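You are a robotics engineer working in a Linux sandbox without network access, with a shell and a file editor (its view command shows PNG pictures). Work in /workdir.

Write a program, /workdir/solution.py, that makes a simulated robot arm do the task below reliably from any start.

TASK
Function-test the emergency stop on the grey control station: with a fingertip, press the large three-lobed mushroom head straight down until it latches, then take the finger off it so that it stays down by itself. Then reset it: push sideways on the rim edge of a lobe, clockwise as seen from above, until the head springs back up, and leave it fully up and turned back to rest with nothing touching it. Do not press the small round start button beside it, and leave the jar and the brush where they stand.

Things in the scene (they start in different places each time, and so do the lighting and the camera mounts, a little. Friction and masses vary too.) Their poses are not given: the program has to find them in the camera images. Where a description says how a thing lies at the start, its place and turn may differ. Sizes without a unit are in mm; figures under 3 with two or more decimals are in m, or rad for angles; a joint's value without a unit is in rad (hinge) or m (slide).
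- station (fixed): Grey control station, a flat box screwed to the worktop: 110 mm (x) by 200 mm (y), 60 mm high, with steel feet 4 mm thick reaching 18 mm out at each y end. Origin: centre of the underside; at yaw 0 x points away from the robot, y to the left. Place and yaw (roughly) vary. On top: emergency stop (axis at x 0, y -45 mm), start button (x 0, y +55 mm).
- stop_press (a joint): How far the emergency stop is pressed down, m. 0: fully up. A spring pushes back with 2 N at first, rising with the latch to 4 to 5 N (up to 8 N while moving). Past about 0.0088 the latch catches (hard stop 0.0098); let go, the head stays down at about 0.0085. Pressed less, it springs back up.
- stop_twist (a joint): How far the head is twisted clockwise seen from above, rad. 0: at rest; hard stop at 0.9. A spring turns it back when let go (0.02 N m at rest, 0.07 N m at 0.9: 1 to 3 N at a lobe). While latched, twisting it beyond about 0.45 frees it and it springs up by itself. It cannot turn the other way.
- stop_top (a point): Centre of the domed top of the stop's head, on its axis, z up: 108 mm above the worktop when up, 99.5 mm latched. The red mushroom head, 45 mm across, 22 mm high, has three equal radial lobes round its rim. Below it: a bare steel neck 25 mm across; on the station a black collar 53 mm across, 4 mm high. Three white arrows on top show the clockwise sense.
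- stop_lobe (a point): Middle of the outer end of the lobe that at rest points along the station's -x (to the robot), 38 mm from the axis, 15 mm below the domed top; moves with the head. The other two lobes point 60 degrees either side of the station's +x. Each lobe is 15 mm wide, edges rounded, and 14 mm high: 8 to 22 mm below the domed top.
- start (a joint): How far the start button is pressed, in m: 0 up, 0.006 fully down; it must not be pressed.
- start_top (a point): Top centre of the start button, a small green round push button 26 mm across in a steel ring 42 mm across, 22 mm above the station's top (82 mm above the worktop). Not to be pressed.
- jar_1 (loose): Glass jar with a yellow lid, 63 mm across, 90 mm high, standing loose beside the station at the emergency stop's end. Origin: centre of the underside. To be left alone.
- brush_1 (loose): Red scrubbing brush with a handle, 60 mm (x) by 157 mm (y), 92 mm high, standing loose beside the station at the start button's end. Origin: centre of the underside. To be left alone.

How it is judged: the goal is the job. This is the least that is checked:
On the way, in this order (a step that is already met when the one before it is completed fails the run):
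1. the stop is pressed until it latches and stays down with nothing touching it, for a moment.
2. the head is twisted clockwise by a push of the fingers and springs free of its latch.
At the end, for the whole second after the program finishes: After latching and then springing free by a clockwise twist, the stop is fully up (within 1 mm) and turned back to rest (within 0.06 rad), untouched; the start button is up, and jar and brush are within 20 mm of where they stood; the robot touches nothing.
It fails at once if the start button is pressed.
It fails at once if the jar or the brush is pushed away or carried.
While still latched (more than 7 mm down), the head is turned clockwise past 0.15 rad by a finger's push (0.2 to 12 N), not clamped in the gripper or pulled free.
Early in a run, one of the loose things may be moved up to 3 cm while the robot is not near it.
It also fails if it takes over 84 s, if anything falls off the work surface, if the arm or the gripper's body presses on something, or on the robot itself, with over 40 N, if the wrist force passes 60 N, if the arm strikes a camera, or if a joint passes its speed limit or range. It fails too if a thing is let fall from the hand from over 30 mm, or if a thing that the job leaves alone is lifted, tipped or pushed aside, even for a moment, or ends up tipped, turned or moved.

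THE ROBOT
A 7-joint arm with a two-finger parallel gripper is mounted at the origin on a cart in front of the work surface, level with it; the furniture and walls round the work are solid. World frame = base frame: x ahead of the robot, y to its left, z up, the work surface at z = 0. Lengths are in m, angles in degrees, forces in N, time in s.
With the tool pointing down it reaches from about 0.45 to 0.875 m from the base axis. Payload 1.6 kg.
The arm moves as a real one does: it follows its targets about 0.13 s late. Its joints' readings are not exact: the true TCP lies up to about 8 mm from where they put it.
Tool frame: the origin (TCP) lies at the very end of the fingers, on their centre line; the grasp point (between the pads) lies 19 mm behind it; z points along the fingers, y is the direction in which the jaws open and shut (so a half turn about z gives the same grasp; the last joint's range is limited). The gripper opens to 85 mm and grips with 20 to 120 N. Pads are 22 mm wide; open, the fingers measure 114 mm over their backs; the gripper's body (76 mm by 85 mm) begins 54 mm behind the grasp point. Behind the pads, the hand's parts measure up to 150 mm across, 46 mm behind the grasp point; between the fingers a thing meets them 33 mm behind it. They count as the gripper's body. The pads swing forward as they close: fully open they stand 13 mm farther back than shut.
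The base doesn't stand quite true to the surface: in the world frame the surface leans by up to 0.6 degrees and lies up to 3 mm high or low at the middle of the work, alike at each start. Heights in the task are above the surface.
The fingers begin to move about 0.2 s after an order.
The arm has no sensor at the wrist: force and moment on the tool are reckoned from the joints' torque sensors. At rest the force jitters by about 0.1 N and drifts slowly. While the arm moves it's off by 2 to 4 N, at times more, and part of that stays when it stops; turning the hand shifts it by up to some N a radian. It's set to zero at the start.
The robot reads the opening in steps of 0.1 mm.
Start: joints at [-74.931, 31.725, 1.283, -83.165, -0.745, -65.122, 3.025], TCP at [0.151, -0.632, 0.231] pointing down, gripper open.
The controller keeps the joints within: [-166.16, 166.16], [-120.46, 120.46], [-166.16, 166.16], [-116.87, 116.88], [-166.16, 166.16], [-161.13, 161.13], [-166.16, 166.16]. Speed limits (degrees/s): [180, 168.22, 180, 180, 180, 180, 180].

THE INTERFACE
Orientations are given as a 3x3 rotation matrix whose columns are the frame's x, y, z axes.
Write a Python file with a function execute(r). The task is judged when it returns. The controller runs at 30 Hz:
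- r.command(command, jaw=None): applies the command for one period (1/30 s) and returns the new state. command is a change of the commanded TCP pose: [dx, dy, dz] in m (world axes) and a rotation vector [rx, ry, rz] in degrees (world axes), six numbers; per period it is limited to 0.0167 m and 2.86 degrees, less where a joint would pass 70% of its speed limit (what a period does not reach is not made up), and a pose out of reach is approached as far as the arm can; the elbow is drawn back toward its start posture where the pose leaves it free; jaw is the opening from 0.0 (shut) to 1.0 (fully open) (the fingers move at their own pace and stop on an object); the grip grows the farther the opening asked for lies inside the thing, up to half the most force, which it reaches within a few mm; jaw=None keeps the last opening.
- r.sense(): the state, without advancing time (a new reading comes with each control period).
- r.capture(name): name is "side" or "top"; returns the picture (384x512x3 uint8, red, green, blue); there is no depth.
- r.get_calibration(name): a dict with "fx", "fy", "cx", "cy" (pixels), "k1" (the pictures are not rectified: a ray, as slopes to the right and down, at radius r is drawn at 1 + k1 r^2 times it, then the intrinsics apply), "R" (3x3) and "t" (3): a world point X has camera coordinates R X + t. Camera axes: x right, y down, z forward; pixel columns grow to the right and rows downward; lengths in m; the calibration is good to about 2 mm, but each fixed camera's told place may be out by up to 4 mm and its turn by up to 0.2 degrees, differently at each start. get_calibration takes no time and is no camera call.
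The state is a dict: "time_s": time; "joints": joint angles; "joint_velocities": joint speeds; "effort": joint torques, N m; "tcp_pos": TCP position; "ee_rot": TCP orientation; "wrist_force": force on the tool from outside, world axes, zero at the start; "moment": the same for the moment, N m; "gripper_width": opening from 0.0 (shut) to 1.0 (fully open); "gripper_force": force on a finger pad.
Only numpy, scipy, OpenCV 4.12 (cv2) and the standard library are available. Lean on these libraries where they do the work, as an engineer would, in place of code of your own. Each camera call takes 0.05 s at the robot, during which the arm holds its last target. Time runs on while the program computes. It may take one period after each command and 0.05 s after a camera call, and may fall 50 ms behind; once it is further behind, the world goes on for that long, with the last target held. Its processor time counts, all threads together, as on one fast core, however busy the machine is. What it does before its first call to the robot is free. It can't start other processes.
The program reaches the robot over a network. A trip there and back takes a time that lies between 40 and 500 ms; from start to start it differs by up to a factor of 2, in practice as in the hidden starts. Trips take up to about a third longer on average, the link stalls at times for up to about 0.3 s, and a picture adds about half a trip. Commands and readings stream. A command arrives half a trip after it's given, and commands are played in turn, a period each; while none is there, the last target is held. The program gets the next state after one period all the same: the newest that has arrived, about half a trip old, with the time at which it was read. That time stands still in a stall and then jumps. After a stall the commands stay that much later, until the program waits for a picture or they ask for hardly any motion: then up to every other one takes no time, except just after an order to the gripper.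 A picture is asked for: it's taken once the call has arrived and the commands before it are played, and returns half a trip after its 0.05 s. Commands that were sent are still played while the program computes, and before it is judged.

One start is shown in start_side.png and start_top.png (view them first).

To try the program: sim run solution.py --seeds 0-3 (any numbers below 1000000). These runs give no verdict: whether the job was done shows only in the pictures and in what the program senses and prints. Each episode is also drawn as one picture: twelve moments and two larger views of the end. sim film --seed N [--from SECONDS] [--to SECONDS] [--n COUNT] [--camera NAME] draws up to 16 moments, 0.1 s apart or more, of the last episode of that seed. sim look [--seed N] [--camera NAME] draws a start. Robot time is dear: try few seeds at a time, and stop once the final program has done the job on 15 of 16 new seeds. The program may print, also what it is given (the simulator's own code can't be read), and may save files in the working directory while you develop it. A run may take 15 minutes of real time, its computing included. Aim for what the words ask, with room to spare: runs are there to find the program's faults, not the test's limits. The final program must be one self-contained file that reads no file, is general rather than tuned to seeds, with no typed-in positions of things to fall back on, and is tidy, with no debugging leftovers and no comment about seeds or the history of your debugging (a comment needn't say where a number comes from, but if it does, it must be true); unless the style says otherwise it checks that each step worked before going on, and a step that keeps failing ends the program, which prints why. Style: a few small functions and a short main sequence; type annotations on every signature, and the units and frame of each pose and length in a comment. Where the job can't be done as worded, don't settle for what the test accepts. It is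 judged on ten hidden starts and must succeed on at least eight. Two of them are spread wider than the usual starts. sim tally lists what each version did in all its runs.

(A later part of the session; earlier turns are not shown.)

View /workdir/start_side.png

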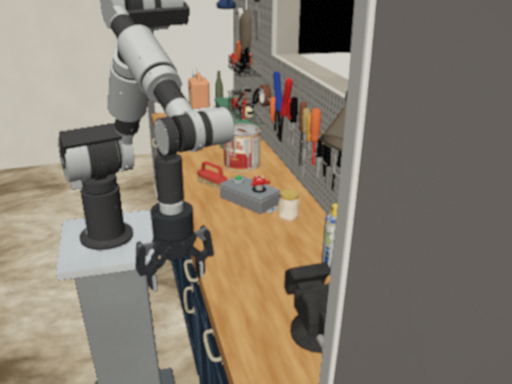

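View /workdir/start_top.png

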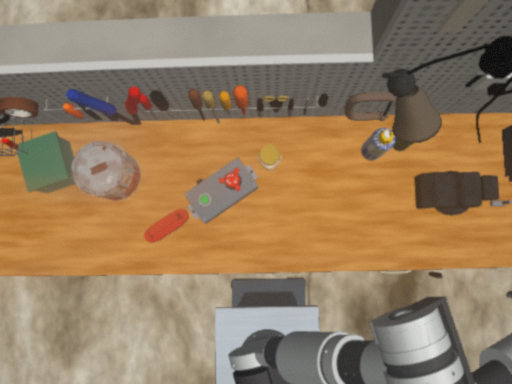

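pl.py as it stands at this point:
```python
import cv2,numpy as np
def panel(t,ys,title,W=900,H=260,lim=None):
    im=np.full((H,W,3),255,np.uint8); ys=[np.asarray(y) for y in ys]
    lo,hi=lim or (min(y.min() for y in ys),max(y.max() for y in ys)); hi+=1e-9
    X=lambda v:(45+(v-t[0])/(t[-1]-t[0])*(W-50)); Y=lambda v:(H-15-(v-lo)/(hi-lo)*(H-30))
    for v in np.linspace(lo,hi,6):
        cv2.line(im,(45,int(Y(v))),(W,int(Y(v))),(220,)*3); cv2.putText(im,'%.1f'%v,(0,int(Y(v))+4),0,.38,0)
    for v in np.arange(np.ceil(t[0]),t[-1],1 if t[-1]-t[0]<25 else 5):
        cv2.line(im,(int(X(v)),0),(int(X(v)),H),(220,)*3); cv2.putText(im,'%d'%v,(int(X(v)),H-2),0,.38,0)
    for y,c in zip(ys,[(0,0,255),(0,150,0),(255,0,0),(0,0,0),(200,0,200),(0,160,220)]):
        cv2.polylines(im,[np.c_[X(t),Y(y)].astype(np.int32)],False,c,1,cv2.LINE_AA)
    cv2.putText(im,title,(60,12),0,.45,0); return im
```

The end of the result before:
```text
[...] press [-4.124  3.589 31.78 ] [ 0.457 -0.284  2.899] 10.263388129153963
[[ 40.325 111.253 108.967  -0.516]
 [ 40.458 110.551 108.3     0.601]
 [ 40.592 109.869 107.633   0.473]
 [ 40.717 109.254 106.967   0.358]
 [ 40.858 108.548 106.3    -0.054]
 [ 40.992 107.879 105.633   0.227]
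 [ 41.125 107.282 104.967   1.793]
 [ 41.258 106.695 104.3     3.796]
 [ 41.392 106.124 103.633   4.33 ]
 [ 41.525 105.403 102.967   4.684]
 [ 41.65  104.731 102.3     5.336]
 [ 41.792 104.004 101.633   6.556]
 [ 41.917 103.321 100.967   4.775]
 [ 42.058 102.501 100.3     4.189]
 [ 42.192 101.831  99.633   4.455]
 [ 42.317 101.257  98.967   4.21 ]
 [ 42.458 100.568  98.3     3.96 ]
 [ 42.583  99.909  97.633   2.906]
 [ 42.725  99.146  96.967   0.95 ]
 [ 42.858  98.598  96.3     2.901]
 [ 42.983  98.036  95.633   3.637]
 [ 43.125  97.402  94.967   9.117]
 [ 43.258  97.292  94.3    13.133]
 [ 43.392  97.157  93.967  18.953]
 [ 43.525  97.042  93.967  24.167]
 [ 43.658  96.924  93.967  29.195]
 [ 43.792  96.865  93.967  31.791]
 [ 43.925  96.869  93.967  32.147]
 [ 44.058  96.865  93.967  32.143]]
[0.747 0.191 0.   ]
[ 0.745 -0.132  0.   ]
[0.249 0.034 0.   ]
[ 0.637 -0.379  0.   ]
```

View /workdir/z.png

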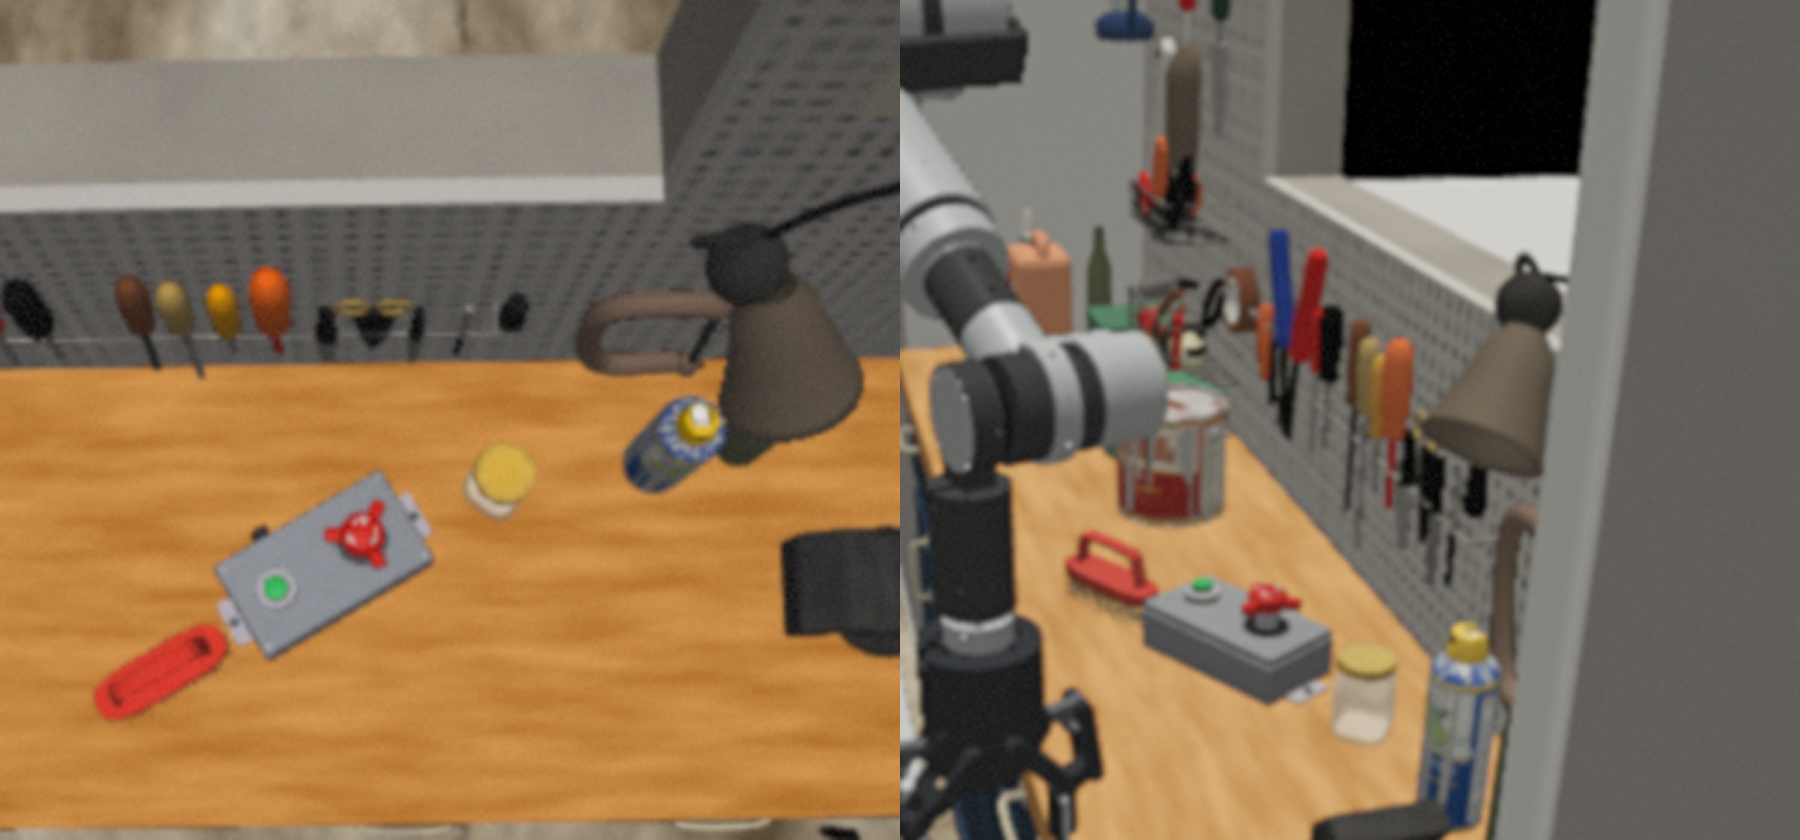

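```bash
cd /workdir; cat > solution.py <<'E'
"""Function-test the emergency stop: latch it with a fingertip, then twist it free.

The top camera finds the stop. Camera and arm can disagree by more than a lobe allows,
so the shut fingers then feel for the head's rim on both sides of one lobe.

Lengths are in m, angles in rad, forces in N, times in s. Points are in the world frame;
headings and yaws turn about world z, counter-clockwise from +x. The tool always points
down, and its yaw is the heading of its x axis (along the width of the pads).
"""
from typing import Any, Callable

import cv2
import numpy as np
from scipy.spatial.transform import Rotation

Pose = tuple[np.ndarray, float]  # TCP position (m, world) and tool yaw (rad)
View = tuple[np.ndarray, dict]  # RGB picture and its camera's calibration

PERIOD = 1 / 30  # s
LAST_TRY = 66.0  # s, latest time at which another try still fits in
TRIES = 3
UP = np.array([0.0, 0.0, 1.0])

# Heights above the worktop, m.
HEAD_Z = 0.095  # middle of the raised head
START_Z = 0.081  # start button
PRESSED_Z = 0.0982  # top of the head at its hard stop
HOVER_Z = 0.140  # fingertip clear of the head, also as the side camera sees it
PRESS_FROM_Z = 0.112  # fingertip at the start of the press
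PROBE_Z = 0.086  # fingertip beside the raised head
TWIST_Z = 0.081  # fingertip beside a latched lobe

# Horizontal distances from the stop's axis, m.
START_DISTANCE = 0.100  # to the start button
LOBE_RING = (0.026, 0.044)  # band in which only the lobes are red
PROBE_FROM = 0.052  # to the TCP at the start of a probe
RIM_TOUCH = 0.033  # to the TCP when the side of the pads leans on the rim
PUSH_ALONG = 0.037  # to the TCP, along the lobe being pushed
PUSH_BESIDE = 0.0155  # to the TCP, across that lobe: half a lobe and one finger

FAR_X = 0.53  # m, world x of the stop beyond which the hand keeps to its near side
SWING_RADIUS = 0.52  # m from the base axis, keeps long moves off the bench's clutter
RUN_UP = 0.30  # rad before the lobe at which the finger is lowered
TWIST = 0.66  # rad, between the release (0.45) and the hard stop (0.9)
RED = 0.24  # least redness of the head


class StepFailed(Exception):
    """A step did not work; the message says why."""


def heading(angle: float) -> np.ndarray:
    """Horizontal unit vector (world) at a heading in rad."""
    return np.array([np.cos(angle), np.sin(angle), 0.0])


# ---------------------------------------------------------------- vision


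def look(r: Any, camera: str) -> View:
    """Take a picture with the named camera."""
    return r.capture(camera), r.get_calibration(camera)


def lens(cal: dict) -> tuple[np.ndarray, np.ndarray]:
    """OpenCV camera matrix and distortion coefficients."""
    matrix = np.array([[cal["fx"], 0, cal["cx"]], [0, cal["fy"], cal["cy"]], [0, 0, 1.0]])
    return matrix, np.array([cal["k1"], 0, 0, 0.0])


def on_plane(pixels: np.ndarray, cal: dict, z: float) -> np.ndarray:
    """World points (n x 3, m) where the rays of (column, row) pixels meet height z (m)."""
    slopes = cv2.undistortPoints(pixels.astype(float).reshape(-1, 1, 2), *lens(cal))[:, 0]
    rays = np.c_[slopes, np.ones(len(slopes))] @ cal["R"]
    eye = -cal["R"].T @ cal["t"]
    return eye + rays * (z - eye[2]) / rays[:, 2:]


def dominance(image: np.ndarray, channel: int) -> np.ndarray:
    """How far one colour channel exceeds the other two, relative to brightness."""
    rgb = image.astype(np.float32)
    return (rgb[..., channel] - np.delete(rgb, channel, 2).max(2)) / (rgb.sum(2) + 30)


def blobs(mask: np.ndarray, cal: dict, z: float, least: float, most: float) -> list[np.ndarray]:
    """Centres (m, world, z = 0) of blobs at height z that are least to most (m) across."""
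    mask = cv2.morphologyEx(mask.astype(np.uint8), cv2.MORPH_CLOSE, np.ones((3, 3)))
    centres = []
    for outline in cv2.findContours(mask, cv2.RETR_LIST, cv2.CHAIN_APPROX_NONE)[0]:
        m = cv2.moments((1000 * on_plane(outline, cal, z)[:, :2]).astype(np.float32))  # mm
        if least < 2 * np.sqrt(m["m00"] / np.pi) / 1000 < most:
            centres.append(np.array([m["m10"], m["m01"], 0.0]) / m["m00"] / 1000)
    return centres


def find_station(top: View) -> tuple[np.ndarray, float]:
    """Foot of the stop's axis (m, world) and the station's yaw (rad), from its two buttons."""
    image, cal = top
    stops = blobs(dominance(image, 0) > RED, cal, HEAD_Z, 0.035, 0.070)
    starts = blobs(dominance(image, 1) > 0.08, cal, START_Z, 0.014, 0.034)
    pairs = [(abs(np.linalg.norm(b - a) - START_DISTANCE), a, b) for a in stops for b in starts]
    misfit, stop, start = min(pairs, key=lambda pair: pair[0], default=(np.inf, None, None))
    if misfit > 0.010:
        raise StepFailed("no red head with a green button beside it in the top picture")
    dx, dy, _ = start - stop
    return stop, float(np.arctan2(-dx, dy))


def lobe_phase(top: View, axis: np.ndarray) -> complex:
    """Third angular harmonic of the lobes about the axis (m, world); turns 3x the head."""
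    image, cal = top
    redness = dominance(image, 0)
    rows, cols = np.nonzero(redness > RED / 2)
    offsets = (on_plane(np.c_[cols, rows], cal, HEAD_Z) - axis) @ [1, 1j, 0]
    ring = (abs(offsets) > LOBE_RING[0]) & (abs(offsets) < LOBE_RING[1])
    weights = redness[rows, cols] - RED / 2
    return complex(np.sum((weights * np.exp(3j * np.angle(offsets)))[ring]))


def head_level(side: View, axis: np.ndarray) -> float:
    """Height (m, world z) of the head's lower outline near the axis (m, world).

    Only differences between pictures are meaningful: they are the head's travel.
    """
    image, cal = side
    heights = np.arange(0.040, 0.115, 0.0002)
    across = np.linspace(-0.012, 0.012, 9)
    grid = axis + heights[:, None, None] * UP + across[None, :, None] * cal["R"][0]
    pixels = cv2.projectPoints(grid.reshape(-1, 3), cv2.Rodrigues(cal["R"])[0], cal["t"], *lens(cal))[0]
    pixels = pixels.reshape(len(heights), len(across), 2).astype(np.float32)
    red = cv2.remap(dominance(image, 0), pixels, None, cv2.INTER_LINEAR) > RED
    if not red.any(0).all():
        raise StepFailed("the side camera does not see the head")
    return float(heights[red.argmax(0)].mean())


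# ---------------------------------------------------------------- motion


class Arm:
    """Streams poses to the robot, with the gripper shut, and tracks the commanded one."""

    def __init__(self, r: Any) -> None:
        self.r = r
        self.state = r.sense()
        self.pos = np.array(self.state["tcp_pos"])  # commanded TCP, m, world
        self.rot = Rotation.from_matrix(self.state["ee_rot"])  # commanded orientation
        self.yaw = float(np.arctan2(self.state["ee_rot"][1][0], self.state["ee_rot"][0][0]))

    def step(self, pos: np.ndarray, yaw: float) -> None:
        """Command a pose (m, rad, world) for one period."""
        rot = Rotation.from_euler("xz", [np.pi, yaw])
        turn = (rot * self.rot.inv()).as_rotvec(degrees=True)
        self.state = self.r.command(np.r_[pos - self.pos, turn], jaw=0.0)
        self.pos, self.rot, self.yaw = pos, rot, yaw

    def follow(self, path: Callable[[float], Pose], seconds: float, limit: float = np.inf) -> None:
        """Ease along path(0..1); fail if the force changes by more than limit (N)."""
        bias = self.state["wrist_force"]
        for phase in np.linspace(0, np.pi, int(seconds / PERIOD) + 1)[1:]:
            self.step(*path((1 - np.cos(phase)) / 2))
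            if np.linalg.norm(self.state["wrist_force"] - bias) > limit:
                raise StepFailed("the finger met more resistance than it should")

    def move(self, pos: np.ndarray, yaw: float, speed: float = 0.06) -> None:
        """Move straight to a pose (m, rad, world) at a mean speed in m/s."""
        pos0, yaw0 = self.pos, self.yaw
        seconds = max(0.4, np.linalg.norm(pos - pos0) / speed, abs(yaw - yaw0) / 0.7)
        self.follow(lambda k: (pos0 + k * (pos - pos0), yaw0 + k * (yaw - yaw0)), seconds)

    def swing(self, pos: np.ndarray, yaw: float) -> None:
        """Travel to a distant pose (m, rad, world) on a raised arc round the base."""
        first, last = (np.array([np.hypot(p[0], p[1]), np.arctan2(p[1], p[0]), p[2], a])
                       for p, a in ((self.pos, self.yaw), (pos, yaw)))

        def arc(k: float) -> Pose:
            radius, azimuth, z, tool_yaw = first + k * (last - first)
            bulge = np.sin(np.pi * k)
            radius += bulge * (SWING_RADIUS - radius)
            return radius * heading(azimuth) + (z + 0.1 * bulge) * UP, tool_yaw

        self.follow(arc, 4.5)

    def settle(self) -> None:
        """Wait until the readings rest at the target; make up motion the controller cut."""
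        goal = self.pos
        for _ in range(TRIES):
            calm = 0
            for _ in range(60):
                self.step(goal, self.yaw)
                calm = calm + 1 if np.linalg.norm(self.state["tcp_pos"] - goal) < 0.001 else 0
                if calm == 6:
                    return
            self.pos = np.array(self.state["tcp_pos"])
            self.rot = Rotation.from_matrix(self.state["ee_rot"])
            self.move(goal, self.yaw)
        raise StepFailed(f"the arm cannot reach {goal.round(3)}")

    def rise(self) -> None:
        """Lift the fingertip straight up to the hover height."""
        self.move(np.r_[self.pos[:2], max(self.pos[2], HOVER_Z)], self.yaw)

    def feel(self, direction: np.ndarray, reach: float, lead: float, force: float) -> np.ndarray:
        """Advance along a world direction until blocked with force (N); return the TCP (m).

        The target never leads the reading by more than lead (m), which bounds the contact
        force however late the readings are. Fails after reach (m) without contact.
        """
        self.settle()
        origin, bias = self.pos, self.state["wrist_force"]
        sent, times, travels = 0.0, [], []
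        for _ in range(int(15 / PERIOD)):
            travel = (self.state["tcp_pos"] - origin) @ direction
            times.append(self.state["time_s"])
            travels.append(travel)
            stalled = travel - np.interp(times[-1] - 0.3, times, travels) < 0.0003
            if stalled and (bias - self.state["wrist_force"]) @ direction > force:
                return np.array(self.state["tcp_pos"])
            if travel > reach:
                break
            sent = max(sent, min(sent + 0.006 * PERIOD, travel + lead))
            self.step(origin + sent * direction, self.yaw)
        raise StepFailed("the finger did not meet the head where it should be")


# ---------------------------------------------------------------- the job


def choose_lobe(axis: np.ndarray, station_yaw: float) -> tuple[float, float]:
    """Heading (rad) of the lobe with most room for the arm, and a tool yaw along it."""
    lobe = station_yaw + (np.pi if axis[0] > FAR_X else np.pi / 3)
    wrist_mid = np.arctan2(axis[1], axis[0]) + np.pi / 3
    return lobe, lobe - np.pi * round((lobe - wrist_mid) / np.pi)


def probe_axis(arm: Arm, axis: np.ndarray, lobe: float, yaw: float) -> np.ndarray:
    """Refine the axis (m, world) by touching the rim in the gaps either side of the lobe."""
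    normals, shifts, refined = [], [], axis
    for gap, tool_yaw in ((lobe + np.pi / 3, yaw - 2 * np.pi / 3), (lobe - np.pi / 3, yaw - np.pi / 3)):
        outward = heading(gap)
        spot = refined + PROBE_FROM * outward
        arm.move(spot + HOVER_Z * UP, tool_yaw)
        arm.move(spot + PROBE_Z * UP, tool_yaw)
        touch = arm.feel(-outward, reach=0.038, lead=0.0028, force=4.5)
        arm.move(arm.pos + 0.008 * outward, tool_yaw, speed=0.02)
        arm.rise()
        normals.append(outward)
        shifts.append((touch - axis) @ outward - RIM_TOUCH)
        refined = axis + np.linalg.lstsq(np.array(normals), np.array(shifts), rcond=None)[0]
    if np.linalg.norm(refined - axis) > 0.022:
        raise StepFailed("touch and camera disagree about where the head is")
    return refined


def press(arm: Arm, axis: np.ndarray) -> np.ndarray:
    """Press the head to its hard stop and lift off; return the axis (m) with its true height."""
    arm.move(axis + PRESS_FROM_Z * UP, arm.yaw, speed=0.04)
    bottom = arm.feel(-UP, reach=0.026, lead=0.0017, force=10.5)
    arm.move(axis + HOVER_Z * UP, arm.yaw, speed=0.04)
    return np.r_[axis[:2], bottom[2] - PRESSED_Z]


def twist(arm: Arm, axis: np.ndarray, lobe: float, yaw: float, angle: float) -> None:
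    """Push the lobe clockwise by angle (rad) about the axis (m, world), ease it back, lift off."""

    def behind_lobe(turn: float, z: float = TWIST_Z) -> Pose:
        offset = PUSH_ALONG * heading(lobe - turn) + PUSH_BESIDE * heading(lobe - turn + np.pi / 2)
        return axis + offset + z * UP, yaw - turn

    arm.move(*behind_lobe(-RUN_UP, HOVER_Z))
    arm.move(*behind_lobe(-RUN_UP), speed=0.04)
    arm.settle()
    arm.follow(lambda k: behind_lobe(k * (angle + RUN_UP) - RUN_UP), 3.5, limit=15.0)
    arm.follow(lambda k: behind_lobe(angle), 0.6)
    arm.follow(lambda k: behind_lobe(angle - k * (angle + RUN_UP)), 2.2)
    arm.rise()


def tries(arm: Arm, failure: str) -> Iterator[int]:
    """Count the tries of a step; fail with the given reason once tries or time run out."""
    for attempt in range(TRIES):
        if attempt and arm.state["time_s"] > LAST_TRY:
            break
        yield attempt
    raise StepFailed(failure)


def test_stop(arm: Arm) -> None:
    """Find, latch and reset the stop, checking each step with the cameras."""
    home = arm.pos, arm.yaw
    top = look(arm.r, "top")
    seen, station_yaw = find_station(top)
    lobe, yaw = choose_lobe(seen, station_yaw)
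    arm.swing(seen + PROBE_FROM * heading(lobe + np.pi / 3) + HOVER_Z * UP, yaw - 2 * np.pi / 3)
    arm.settle()
    axis = probe_axis(arm, seen, lobe, yaw)

    def level() -> float:
        arm.move(axis + HOVER_Z * UP, yaw)
        arm.settle()
        return head_level(look(arm.r, "side"), seen)

    raised = level()
    for _ in tries(arm, "the stop does not stay down"):
        axis = press(arm, axis)
        if raised - level() > 0.005:
            break
    for attempt in tries(arm, "the stop does not spring back up"):
        twist(arm, axis, lobe, yaw, TWIST + 0.08 * attempt)
        if raised - level() < 0.0025:
            break
    arm.swing(*home)
    turn = np.angle(lobe_phase(top, seen) / lobe_phase(look(arm.r, "top"), seen)) / 3
    if abs(turn) > 0.06:
        raise StepFailed(f"the head is up but still turned by {turn:.2f} rad")


def execute(r: Any) -> None:
    """Run the test; on failure take the finger away and say why."""
    arm = Arm(r)
    try:
        test_stop(arm)
        print("Done: the stop latched, was twisted free and is back at rest.")
    except StepFailed as reason:
        print(f"Stopped: {reason}.")
        arm.rise()
E
sed -i 's/import Any, Callable$/import Any, Callable, Iterator/' solution.py
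cat > shim.py <<'E'

import pickle as _pk
_LOG=[];_IM=[];_EV=[];_T=['']
_step=Arm.step
def _s(self,p,y):
    _step(self,p,y); _LOG.append((_T[0],self.pos.copy(),y,self.state))
Arm.step=_s
def _wrap(name,fmt):
    f=globals()[name]
    def g(*a,**k):
        _T[0]=name; o=f(*a,**k); _T[0]=''; _EV.append((name,o)); 
        if fmt: print(name, round(_LOG[-1][3]['time_s'],1) if _LOG else 0, fmt(o,a))
        return o
    globals()[name]=g
_wrap('find_station',lambda o,a:(o[0].round(4),round(np.degrees(o[1]),1)))
_wrap('probe_axis',lambda o,a:((o-a[1])*1e3).round(1))
_wrap('press',lambda o,a:round(o[2]*1e3,1))
_wrap('twist',lambda o,a:'')
_wrap('head_level',lambda o,a:round(o*1e3,1))
_wrap('lobe_phase',lambda o,a:round(np.angle(o)/3,3))
_wrap('look',None)
_ex=execute
def execute(r):
    try:_ex(r)
    finally:
        c=[e[1] for e in _EV if e[0]=='find_station'][0][0]
        _pk.dump((_LOG,_EV),open('d/r_%.4f_%.4f.pkl'%(c[0],c[1]),'wb'))
E
cat solution.py shim.py > dev.py; sim run dev.py --seeds 1-3
```

```text
seed 1: ran (50.09 s, 0.08 s of it while the program computed)
  peaks (forces smoothed over 0.04 s; joint_speed as a share of its limit): {'wrist_N': 18.31, 'joint_speed': 0.31}
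  printed:
    find_station 0 (array([ 0.5116, -0.2152,  0.    ]), np.float64(-24.2))
    probe_axis 22.5 [  1.3 -11.6   0. ]
    head_level 24.4 71.8
    press 31.2 -0.8
    head_level 31.8 62.8
    twist 42.0 
    head_level 43.3 71.8
    lobe_phase 48.2 0.62
    lobe_phase 48.2 0.619
    Done: the stop latched, was twisted free and is back at rest.
seed 2: ran (57.05 s, 0.07 s of it while the program computed)
  peaks (forces smoothed over 0.04 s; joint_speed as a share of its limit): {'wrist_N': 20.16, 'joint_speed': 0.32}
  printed:
    find_station 0 (array([ 0.5236, -0.0874,  0.    ]), np.float64(35.5))
    probe_axis 25.5 [-2.4 -6.7  0. ]
    head_level 27.6 81.7
    press 36.7 -0.3
    head_level 37.4 72.3
    twist 48.1 
    head_level 49.6 81.8
    lobe_phase 54.8 -0.411
    lobe_phase 54.8 -0.41
    Done: the stop latched, was twisted free and is back at rest.
seed 3: ran (50.65 s)
  peaks (forces smoothed over 0.04 s; joint_speed as a share of its limit): {'wrist_N': 18.78, 'joint_speed': 0.31}
  printed:
    find_station 0 (array([ 0.5441, -0.0318,  0.    ]), np.float64(30.0))
    probe_axis 21.5 [ 0.6 -2.4  0. ]
    head_level 23.5 74.2
    press 31.2 -0.1
    head_level 31.8 65.5
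    twist 42.3 
    head_level 43.6 74.2
    lobe_phase 48.7 -0.526
    lobe_phase 48.7 -0.524
    Done: the stop latched, was twisted free and is back at rest.
seed 1 drawn, picture: /workdir/pics/film_9_1.png
seed 2 drawn, picture: /workdir/pics/film_9_2.png
seed 3 drawn, picture: /workdir/pics/film_9_3.png
3 run
```

```bash
cd /workdir; cat > an.py <<'E'
from pl import *
import pickle,glob,sys,os
fs=sorted(glob.glob('d/r_*'),key=os.path.getmtime)[-int(sys.argv[1]):]
rows=[]
for f in fs:
    log,ev=pickle.load(open(f,'rb')); ax=[e[1] for e in ev if e[0]=='press'][0]
    t=np.array([l[3]['time_s'] for l in log]);F=np.array([l[3]['wrist_force'] for l in log]);J=np.array([l[3]['joints'] for l in log])
    L=[l for l in log if l[0]=='twist']; tt=np.array([l[3]['time_s'] for l in L]); P=np.array([l[3]['tcp_pos'] for l in L])-ax; G=np.array([l[3]['wrist_force'] for l in L])
    i0=np.argmax(P[:,2]<0.082)+8; G=G-G[i0-5:i0+5].mean(0); a=np.unwrap(np.arctan2(P[:,1],P[:,0])); 
    k=np.ones(5)/5; sm=lambda x:np.convolve(x,k,'same')
    Fr=G[:,0]*np.cos(a)+G[:,1]*np.sin(a); Ft=-G[:,0]*np.sin(a)+G[:,1]*np.cos(a)
    rows.append(np.hstack([panel(t,F.T,f,lim=(-15,25),H=230),panel(tt[i0:],[sm(Fr)[i0:],sm(Ft)[i0:],sm(G[:,2])[i0:],((a[i0]-a-.3)*10)[i0:]],'rad tan z turn*10',lim=(-7,8),H=230)]))
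    print(f,J.min(0).round(),J.max(0).round())
cv2.imwrite('z.png',np.vstack(rows))
E
python3 an.py 3; sim film --seed 3 --from 35 --to 42 --n 12 --camera side
```

View /workdir/z.png

```text
d/r_0.5116_-0.2152.pkl [ -75.   16.  -19. -109.   -7.  -66.  -70.] [-11.  39.  10. -81.  10. -39.  70.]
d/r_0.5441_-0.0318.pkl [ -75.   16.  -21. -115.   -5.  -66.  -54.] [ 10.  34.   8. -81.  15. -37.  85.]
d/r_0.5236_-0.0874.pkl [ -75.   15.  -28. -116.   -5.  -67. -120.] [  9.  36.  10. -80.  16. -36.  23.]
picture: /workdir/pics/part_0_3.png
```

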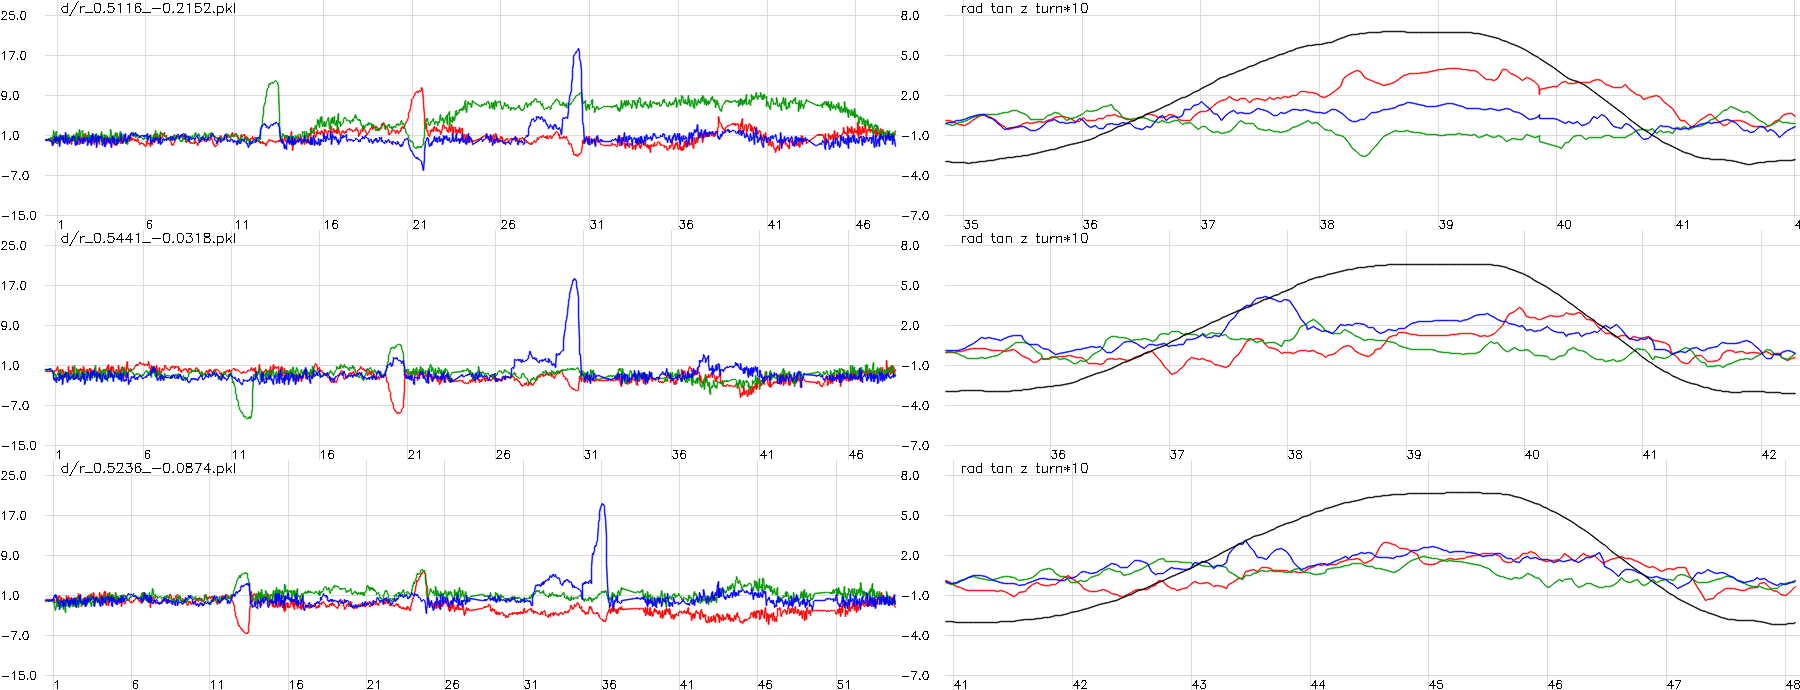

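View /workdir/pics/part_0_3.png

```bash
cd /workdir; cat solution.py > e2.py; cat >> e2.py <<'E'
import pickle
def twist(arm, axis, lobe, yaw, angle):
    def bl(turn, z=TWIST_Z):
        offset = PUSH_ALONG * heading(lobe - turn) + PUSH_BESIDE * heading(lobe - turn + np.pi / 2)
        return axis + offset + z * UP, yaw - turn
    arm.move(*bl(-RUN_UP, HOVER_Z)); arm.move(*bl(-RUN_UP), speed=0.04); out=[]; prev=-RUN_UP
    for t in (-.3,-.1,0,.1,.2,.3,.4,.5,.6,.66,.4,.1):
        arm.follow(lambda k: bl(prev+k*(t-prev)),0.6); prev=t; arm.settle()
        v=look(arm.r,'side'); out.append((t,v)); 
        try: h=head_level(v,axis)
        except StepFailed: h=0
        print(t,round(h*1e3,1),arm.state['wrist_force'].round(1))
    arm.move(*bl(-RUN_UP)); arm.rise()
    pickle.dump((out,axis,lobe),open('d/e2_%.3f.pkl'%axis[0],'wb'))
E
sim run e2.py --seeds 2; python3 -c "
import pickle,glob,cv2,numpy as np
from solution import *
out,ax,lobe=pickle.load(open(glob.glob('d/e2*')[0],'rb')); cal=out[0][1][1]
x,y=cv2.projectPoints((ax+.095*UP)[None],cv2.Rodrigues(cal['R'])[0],cal['t'],*lens(cal))[0].ravel().astype(int)
ims=[cv2.putText(cv2.resize(v[0][y-22:y+18,x-22:x+22,::-1],None,fx=10,fy=10,interpolation=cv2.INTER_CUBIC),str(t),(5,390),0,1,(255,255,255),2) for t,v in out]
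cv2.imwrite('z.png',np.vstack([np.hstack(ims[i:i+4]) for i in (0,4,8)]))"
```

View /workdir/z.png

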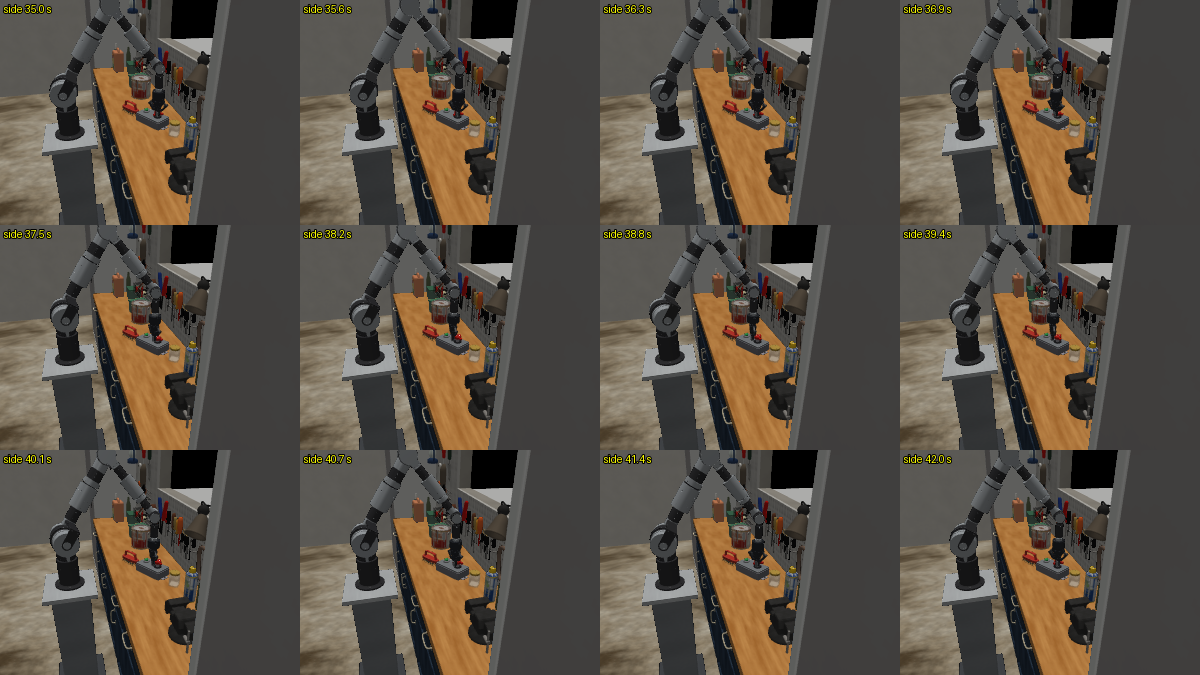

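```text
seed 2: stopped at 84.00 s: out of time (84.0 s)
  peaks (forces smoothed over 0.04 s; joint_speed as a share of its limit): {'wrist_N': 20.16, 'joint_speed': 0.32}
  printed:
    -0.3 76.4 [-2.5  1.1 -0.8]
    -0.1 76.6 [-4.2 -1.1  0.1]
    0 76.7 [-4.2  0.9  1.1]
    0.1 76.7 [-4.5  0.9  0.5]
    0.2 76.7 [-3.5  0.   2.9]
    0.3 77.0 [-3.7  2.6  4.5]
    0.4 76.6 [-2.5  3.   3.6]
    0.5 76.5 [-3.6  2.6  4.3]
    0.6 76.3 [-2.9  3.7  5.5]
    0.66 75.5 [-2.9  4.1  3.1]
    0.4 76.8 [-2.9  2.1  3.5]
    0.1 77.2 [-2.5  0.5  0.1]
    -0.3 77.0 [-2.   0.6  0.6]
    -0.1 77.1 [-2.4 -0.1  0.4]
    0 77.0 [-2.1  1.7 -0.9]
    0.1 77.1 [-1.6  0.2  1.3]
    0.2 77.1 [-2.3  1.4 -0.2]
    0.3 85.5 [-3.7  1.1 -0.8]
    0.4 85.3 [-4.1  2.8  0.5]
    0.5 84.6 [-2.9  2.6  1.4]
seed 2 drawn, picture: /workdir/pics/film_10_2.png
1 run
```

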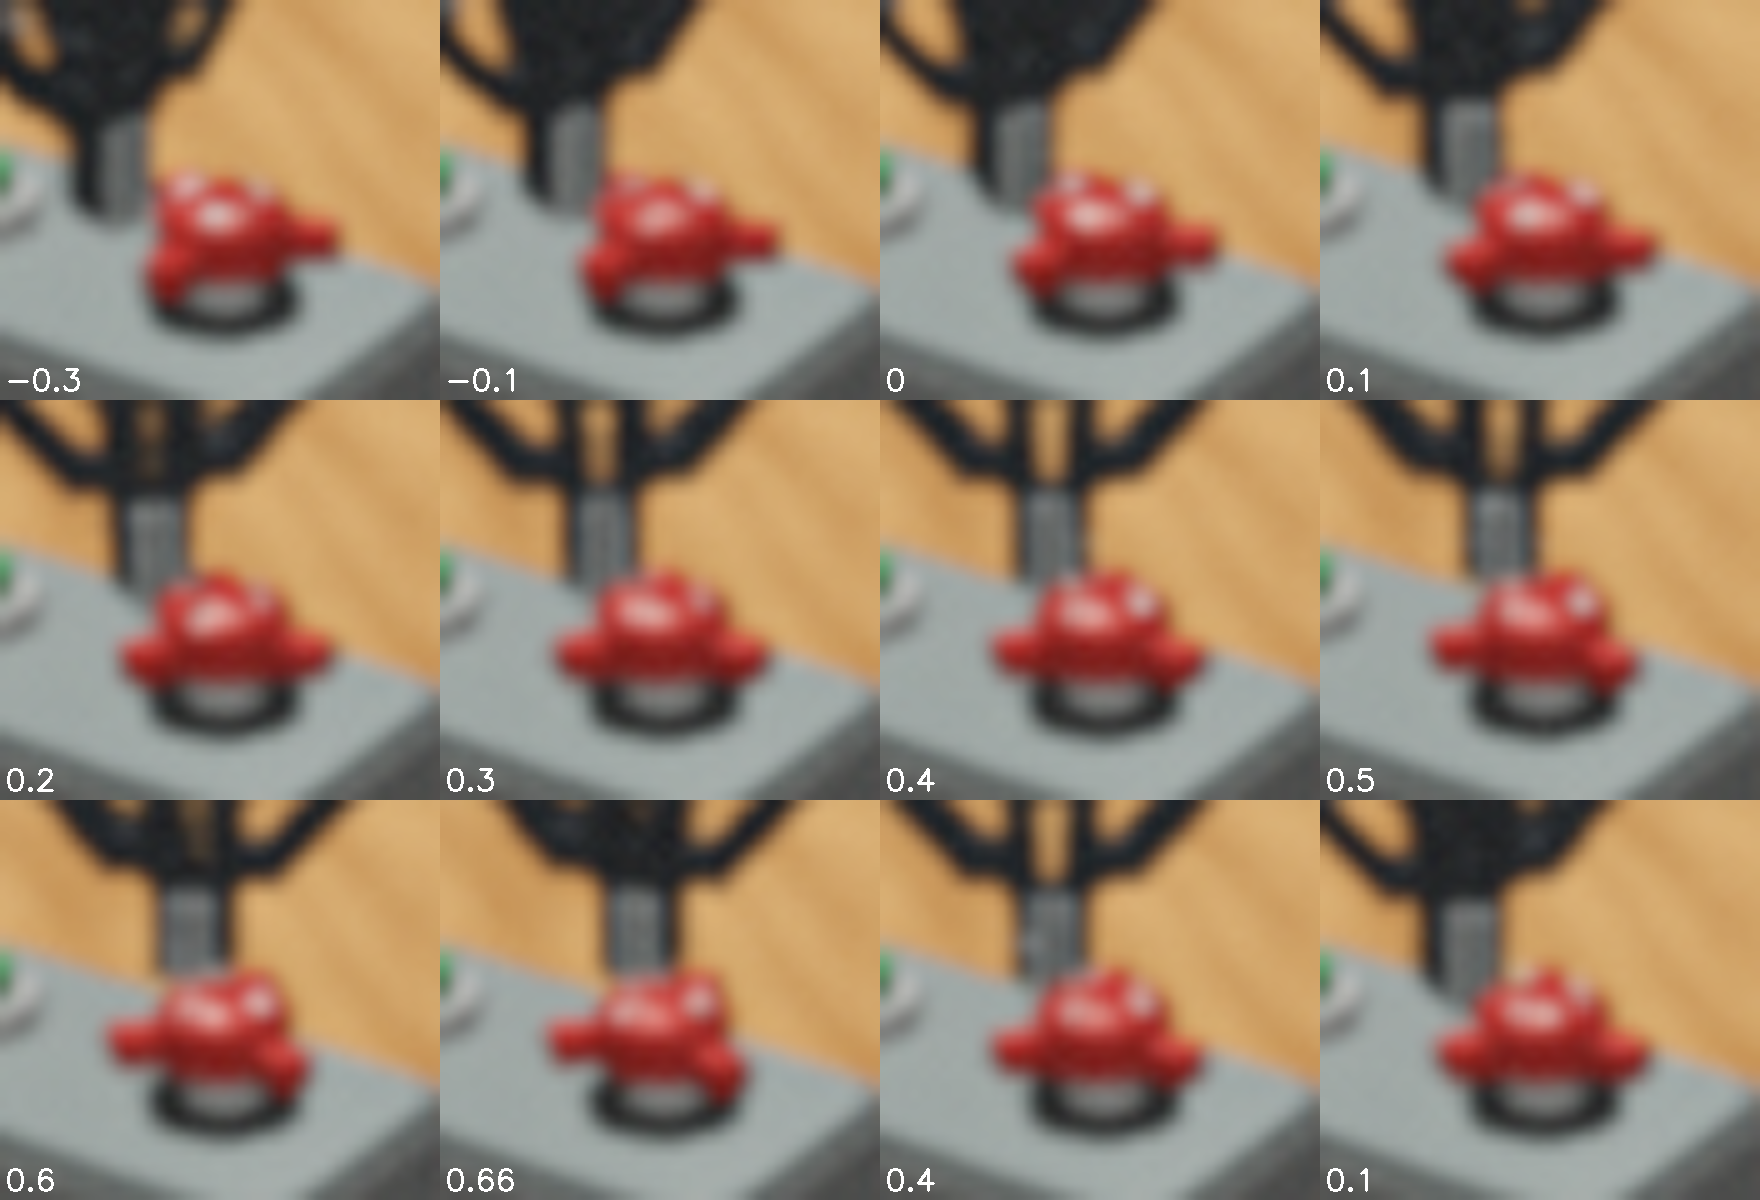

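```bash
cd /workdir; cat solution.py > e3.py; cat >> e3.py <<'E'
def execute(r):
    arm=Arm(r); c,yaw=find_station(look(r,'top')); o=-heading(yaw); b=c+0.03*heading(yaw+np.pi/2)
    arm.swing(b+0.035*o+0.12*UP,yaw); arm.move(b+0.035*o+0.068*UP,yaw)
    z=arm.feel(-UP,0.02,0.0017,8)[2]; print('lid',z); arm.move(arm.pos+0.01*UP,yaw)
    for ty,depths in ((yaw,(6,20,32)),(yaw-np.pi/2,(3,6,9,12,15,19,24,30))):
        arm.move(b+0.076*o+arm.pos[2]*UP,arm.yaw); arm.move(arm.pos,ty)
        for d in depths:
            arm.move(np.r_[arm.pos[:2],z-d/1e3],ty)
            arm.settle(); f0=arm.state['wrist_force']
            p=arm.feel(-o,0.03,0.0028,4.5); print(round(arm.state['time_s'],1),round(ty-yaw,2),d,round((p-b)@o*1e3-55,1),(arm.state['wrist_force']-f0).round(1))
            arm.move(p+0.005*o,ty)
E
sim run e3.py --seeds 3
```

```text
seed 3: ran (53.4 s)
  peaks (forces smoothed over 0.04 s; joint_speed as a share of its limit): {'wrist_N': 25.47, 'joint_speed': 0.25}
  printed:
    lid 0.060154379338995215
    15.1 0.0 6 9.2 [-6.4 -6.4  5.2]
    18.2 0.0 20 11.2 [-3.8 -6.9  7.3]
    21.5 0.0 32 11.2 [-5.  -4.6  5.9]
    29.6 -1.57 3 4.3 [-4.9 -5.   5.8]
    32.1 -1.57 6 8.7 [-5.7 -3.1 10. ]
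    35.1 -1.57 9 10.6 [-5.3 -5.5  5.1]
    38.4 -1.57 12 11.4 [-5.8 -7.   5.7]
    41.7 -1.57 15 11.5 [-5.5 -4.1  2.9]
    44.9 -1.57 19 12.5 [-6.3 -4.3  4.7]
    48.1 -1.57 24 13.4 [-5.1 -3.6  4.3]
    51.4 -1.57 30 13.6 [-5.3 -3.   1.3]
seed 3 drawn, picture: /workdir/pics/film_11_3.png
1 run
```

```bash
cd /workdir; python3 - <<'E'
s=open('solution.py').read()
def rep(a,b):
    global s
    assert a in s,a
    s=s.replace(a,b)
rep("PUSH_ALONG = 0.037 ","PUSH_ALONG = 0.0375 ")
rep("PUSH_BESIDE = 0.0155  # to the TCP, across that lobe: half a lobe and one finger","PUSH_BESIDE = 0.0185  # to the TCP, across that lobe: half a lobe and half a pad")
rep('''and a tool yaw along it."""''','''and a tool yaw across it."""''')
rep('''    wrist_mid = np.arctan2(axis[1], axis[0]) + np.pi / 3
    return lobe, lobe - np.pi * round((lobe - wrist_mid) / np.pi)
''','''    across = lobe + np.pi / 2
    return lobe, across - np.pi * round((across - np.arctan2(axis[1], axis[0])) / np.pi)
''')
rep('''    for gap, tool_yaw in ((lobe + np.pi / 3, yaw - 2 * np.pi / 3), (lobe - np.pi / 3, yaw - np.pi / 3)):
        outward = heading(gap)
''','''    for side in (1, -1):
        outward, tool_yaw = heading(lobe + side * np.pi / 3), yaw - side * np.pi / 6
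''')
rep("yaw - 2 * np.pi / 3)","yaw - np.pi / 6)")
open('solution.py','w').write(s)
e=open('e2.py').read(); e=e[e.index('import pickle'):].replace("(-.3,-.1,0,.1,.2,.3,.4,.5,.6,.66,.4,.1)","(-.1,0,.1,.3,.4,.5,.6,.66)")
open('e2.py','w').write(s+e)
E
rm d/e2*; sim run e2.py --seeds 2,4; cat > v2.py <<'E'
import pickle,glob,cv2,numpy as np
from solution import *
rows=[]
for f in glob.glob('d/e2*'):
  out,ax,lobe=pickle.load(open(f,'rb')); cal=out[0][1][1]
  x,y=cv2.projectPoints((ax+.095*UP)[None],cv2.Rodrigues(cal['R'])[0],cal['t'],*lens(cal))[0].ravel().astype(int)
  ims=[cv2.putText(cv2.resize(v[0][y-18:y+16,x-22:x+22,::-1],None,fx=9,fy=9,interpolation=cv2.INTER_CUBIC),str(t),(5,290),0,1,(255,255,255),2) for t,v in out]
  rows+=[np.hstack(ims[i:i+4]) for i in (0,4)]
cv2.imwrite('z.png',np.vstack(rows))
E
python3 v2.py
```

View /workdir/z.png

```text
seed 2: ran (65.62 s)
  peaks (forces smoothed over 0.04 s; joint_speed as a share of its limit): {'wrist_N': 20.15, 'joint_speed': 0.28}
  printed:
    -0.1 76.4 [-1.2  1.6 -0.5]
    0 76.3 [-0.2  0.5  1. ]
    0.1 76.6 [-2.   0.7  1.4]
    0.3 76.6 [-0.8  0.7  0.3]
    0.4 76.7 [-0.8  0.8  1.2]
    0.5 85.3 [-1.7 -0.1  0.2]
    0.6 85.3 [-1.2  2.   1.3]
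    0.66 85.0 [-1.   3.2  1.8]
    Done: the stop latched, was twisted free and is back at rest.
seed 4: ran (55.14 s)
  peaks (forces smoothed over 0.04 s; joint_speed as a share of its limit): {'wrist_N': 20.44, 'joint_speed': 0.28}
  printed:
    -0.1 0.0 [ 3.4 -1.9 -0.2]
    0 0.0 [ 2.7 -1.   0.8]
    0.1 0.0 [ 3.3 -1.4  0.6]
    0.3 0.0 [ 2.7 -3.4  0.8]
    0.4 0.0 [ 1.7 -0.6 -0.5]
    0.5 0.0 [ 2.5 -1.8 -0.6]
    0.6 0.0 [ 2.7 -0.9 -0.6]
    0.66 0.0 [ 1.3  0.1 -0.7]
    Done: the stop latched, was twisted free and is back at rest.
seed 2 drawn, picture: /workdir/pics/film_13_2.png
seed 4 drawn, picture: /workdir/pics/film_13_4.png
2 run
```

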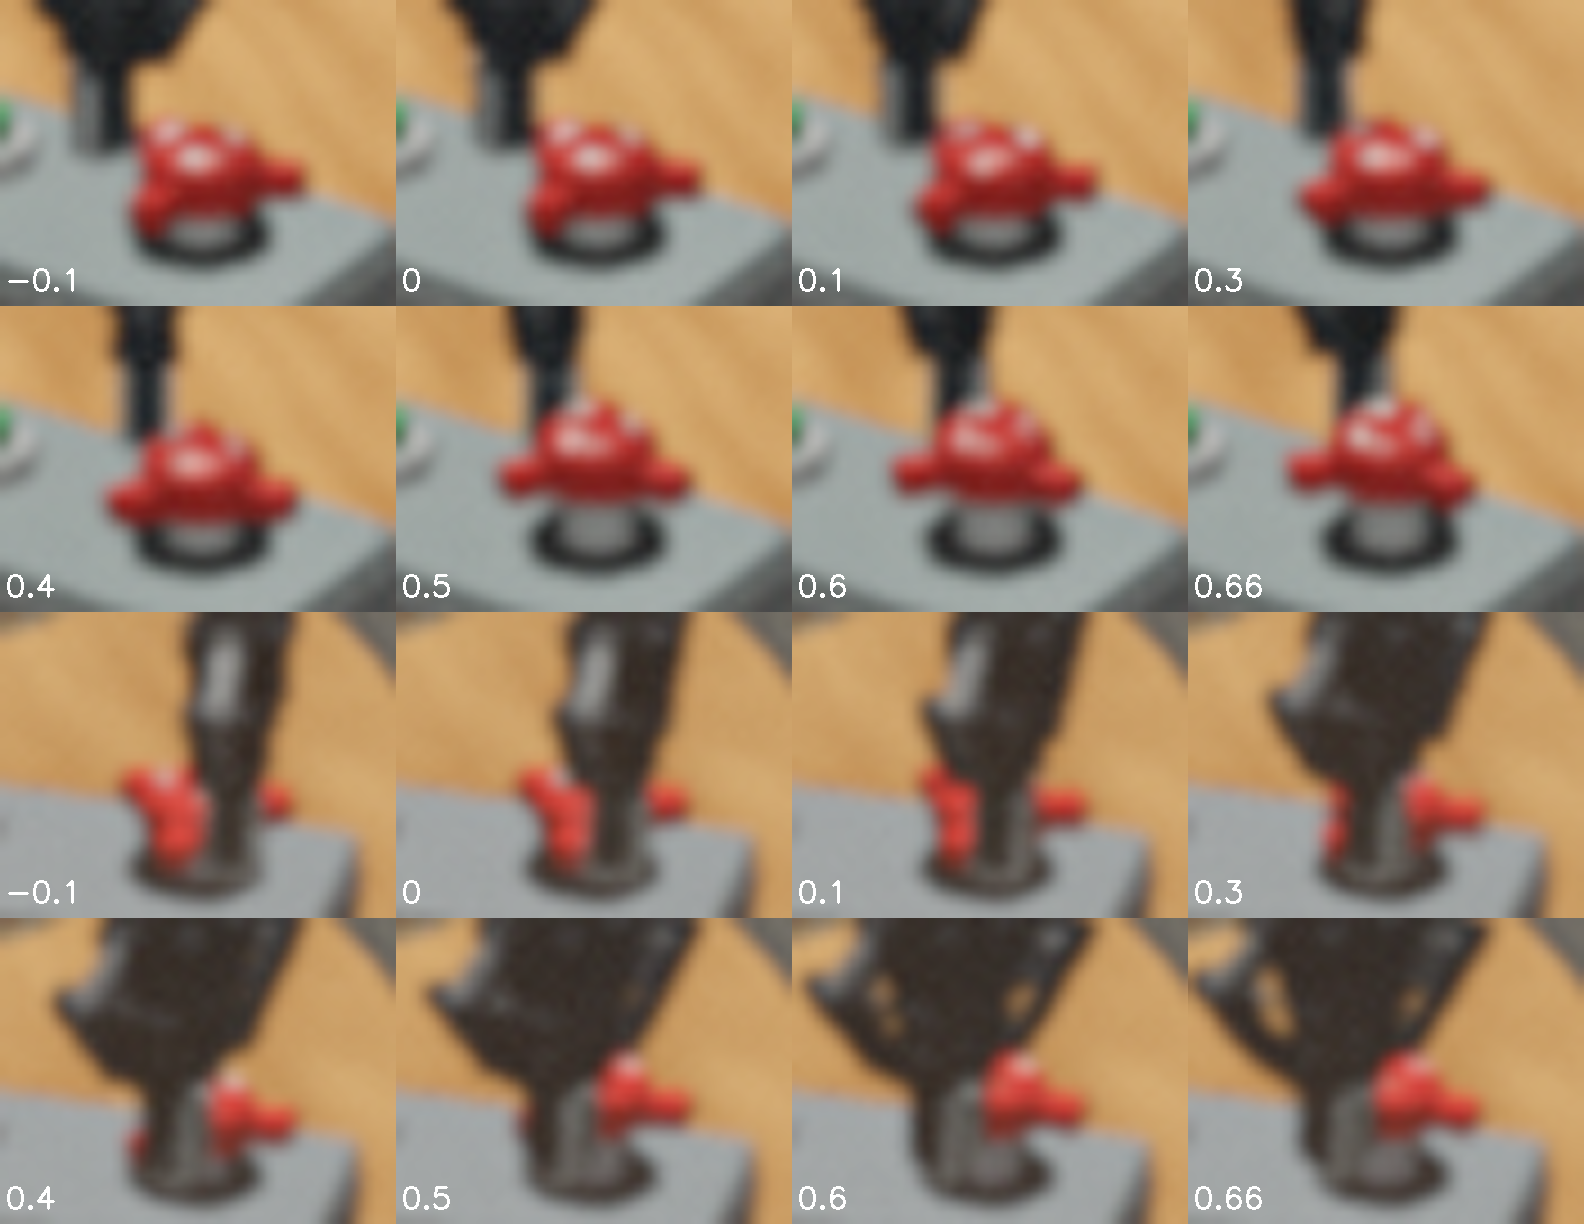

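```bash
cd /workdir; python3 - <<'E'
s=open('solution.py').read()
def rep(a,b):
    global s
    assert a in s,a
    s=s.replace(a,b)
rep("            if stalled and (bias - self.state[\"wrist_force\"]) @ direction > force:","            resistance = (bias - self.state[\"wrist_force\"]) @ direction\n            if travel > 0.0005 and stalled and resistance > force:")
rep('''ease it back, lift off."""
''','''ease it back, lift off.

    The narrow side of the finger pushes: it is upright, so the freed head slides up along
    it, whereas the finger's tapered back can wedge the head down.
    """
''')
rep('''        if raised - level() > 0.005:
            break
''','''        drop = raised - level()
        print(f"After the press the head stands {1000 * drop:.1f} mm down.")
        if drop > 0.005:
            break
''')
rep('''        if raised - level() < 0.0025:
            break
''','''        drop = raised - level()
        print(f"After the twist the head stands {1000 * drop:.1f} mm down.")
        if abs(drop) < 0.002:
            break
''')
rep('''    if abs(turn) > 0.06:
        raise StepFailed(f"the head is up but still turned by {turn:.2f} rad")''','''    print(f"Left alone, the head is turned by {turn:.3f} rad.")
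    if abs(turn) > 0.06:
        raise StepFailed("the head is up but has not turned back to rest")''')
rep('''    pixels = cv2.projectPoints(grid.reshape(-1, 3), cv2.Rodrigues(cal["R"])[0], cal["t"], *lens(cal))[0]
''','''    rotvec = cv2.Rodrigues(cal["R"])[0]
    pixels = cv2.projectPoints(grid.reshape(-1, 3), rotvec, cal["t"], *lens(cal))[0]
''')
open('solution.py','w').write(s)
E
for s in $(seq 100 179); do f=$(sim look --seed $s --camera top | awk '{print $2}'); mv $f d/t_$s.png; done
cat > scan.py <<'E'
import pickle,glob,cv2,numpy as np,solution as S
cal=pickle.load(open(sorted(glob.glob('d/g_*'))[0],'rb'))['top'][1]
out=[]
for f in sorted(glob.glob('d/t_*')):
    im=cv2.imread(f)[...,::-1]
    c,y=S.find_station((im,cal)); ok=[]
    for th in (.18,.21,.28,.32):
        S.RED=th
        try: ok.append(round(np.linalg.norm(S.find_station((im,cal))[0]-c)*1e3,1))
        except S.StepFailed: ok.append(99)
    S.RED=.24
    ph=np.degrees(np.angle(S.lobe_phase((im,cal),c)*np.exp(-3j*(y+np.pi)))/3)
    g=S.dominance(im,1); 
    out.append((int(f[4:7]),c[0],c[1],np.hypot(*c[:2]),np.degrees(y),ph,max(ok)))
o=np.array(out); np.set_printoptions(precision=3,suppress=True)
print(len(o),o.min(0),o.max(0))
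for k in (1,2,3,4,6): i=np.argsort(o[:,k]); print(k); print(o[np.r_[i[:2],i[-2:]]])
E
python3 scan.py
```

```text
80 [100.      0.383  -0.251   0.428 -44.217  -0.966   0.4  ] [179.      0.614   0.163   0.615  44.834   1.78   99.   ]
1
[[166.      0.383  -0.219   0.442 -37.336   0.473   1.4  ]
 [175.      0.419  -0.086   0.428 -37.284  -0.258   1.1  ]
 [179.      0.609   0.061   0.612  -4.593   0.646   1.   ]
 [165.      0.614  -0.026   0.615  12.767   0.247   1.   ]]
2
[[164.      0.423  -0.251   0.492 -29.927   0.172   2.1  ]
 [168.      0.448  -0.241   0.509   5.914   0.271   0.8  ]
 [124.      0.431   0.122   0.448  22.847  -0.627   3.   ]
 [172.      0.439   0.163   0.468  15.06   -0.301   2.3  ]]
3
[[175.      0.419  -0.086   0.428 -37.284  -0.258   1.1  ]
 [109.      0.423   0.068   0.428   5.48   -0.116   0.4  ]
 [179.      0.609   0.061   0.612  -4.593   0.646   1.   ]
 [165.      0.614  -0.026   0.615  12.767   0.247   1.   ]]
4
[[121.      0.444   0.02    0.444 -44.217  -0.185   2.8  ]
 [120.      0.45   -0.07    0.455 -42.873  -0.169   0.4  ]
 [174.      0.53    0.102   0.54   41.088   0.548   1.5  ]
 [157.      0.514  -0.058   0.517  44.834   0.214   1.5  ]]
6
[[109.      0.423   0.068   0.428   5.48   -0.116   0.4  ]
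 [120.      0.45   -0.07    0.455 -42.873  -0.169   0.4  ]
 [102.      0.489  -0.066   0.493 -12.903   0.466  99.   ]
 [151.      0.458  -0.189   0.496  -5.711   1.78   99.   ]]
```

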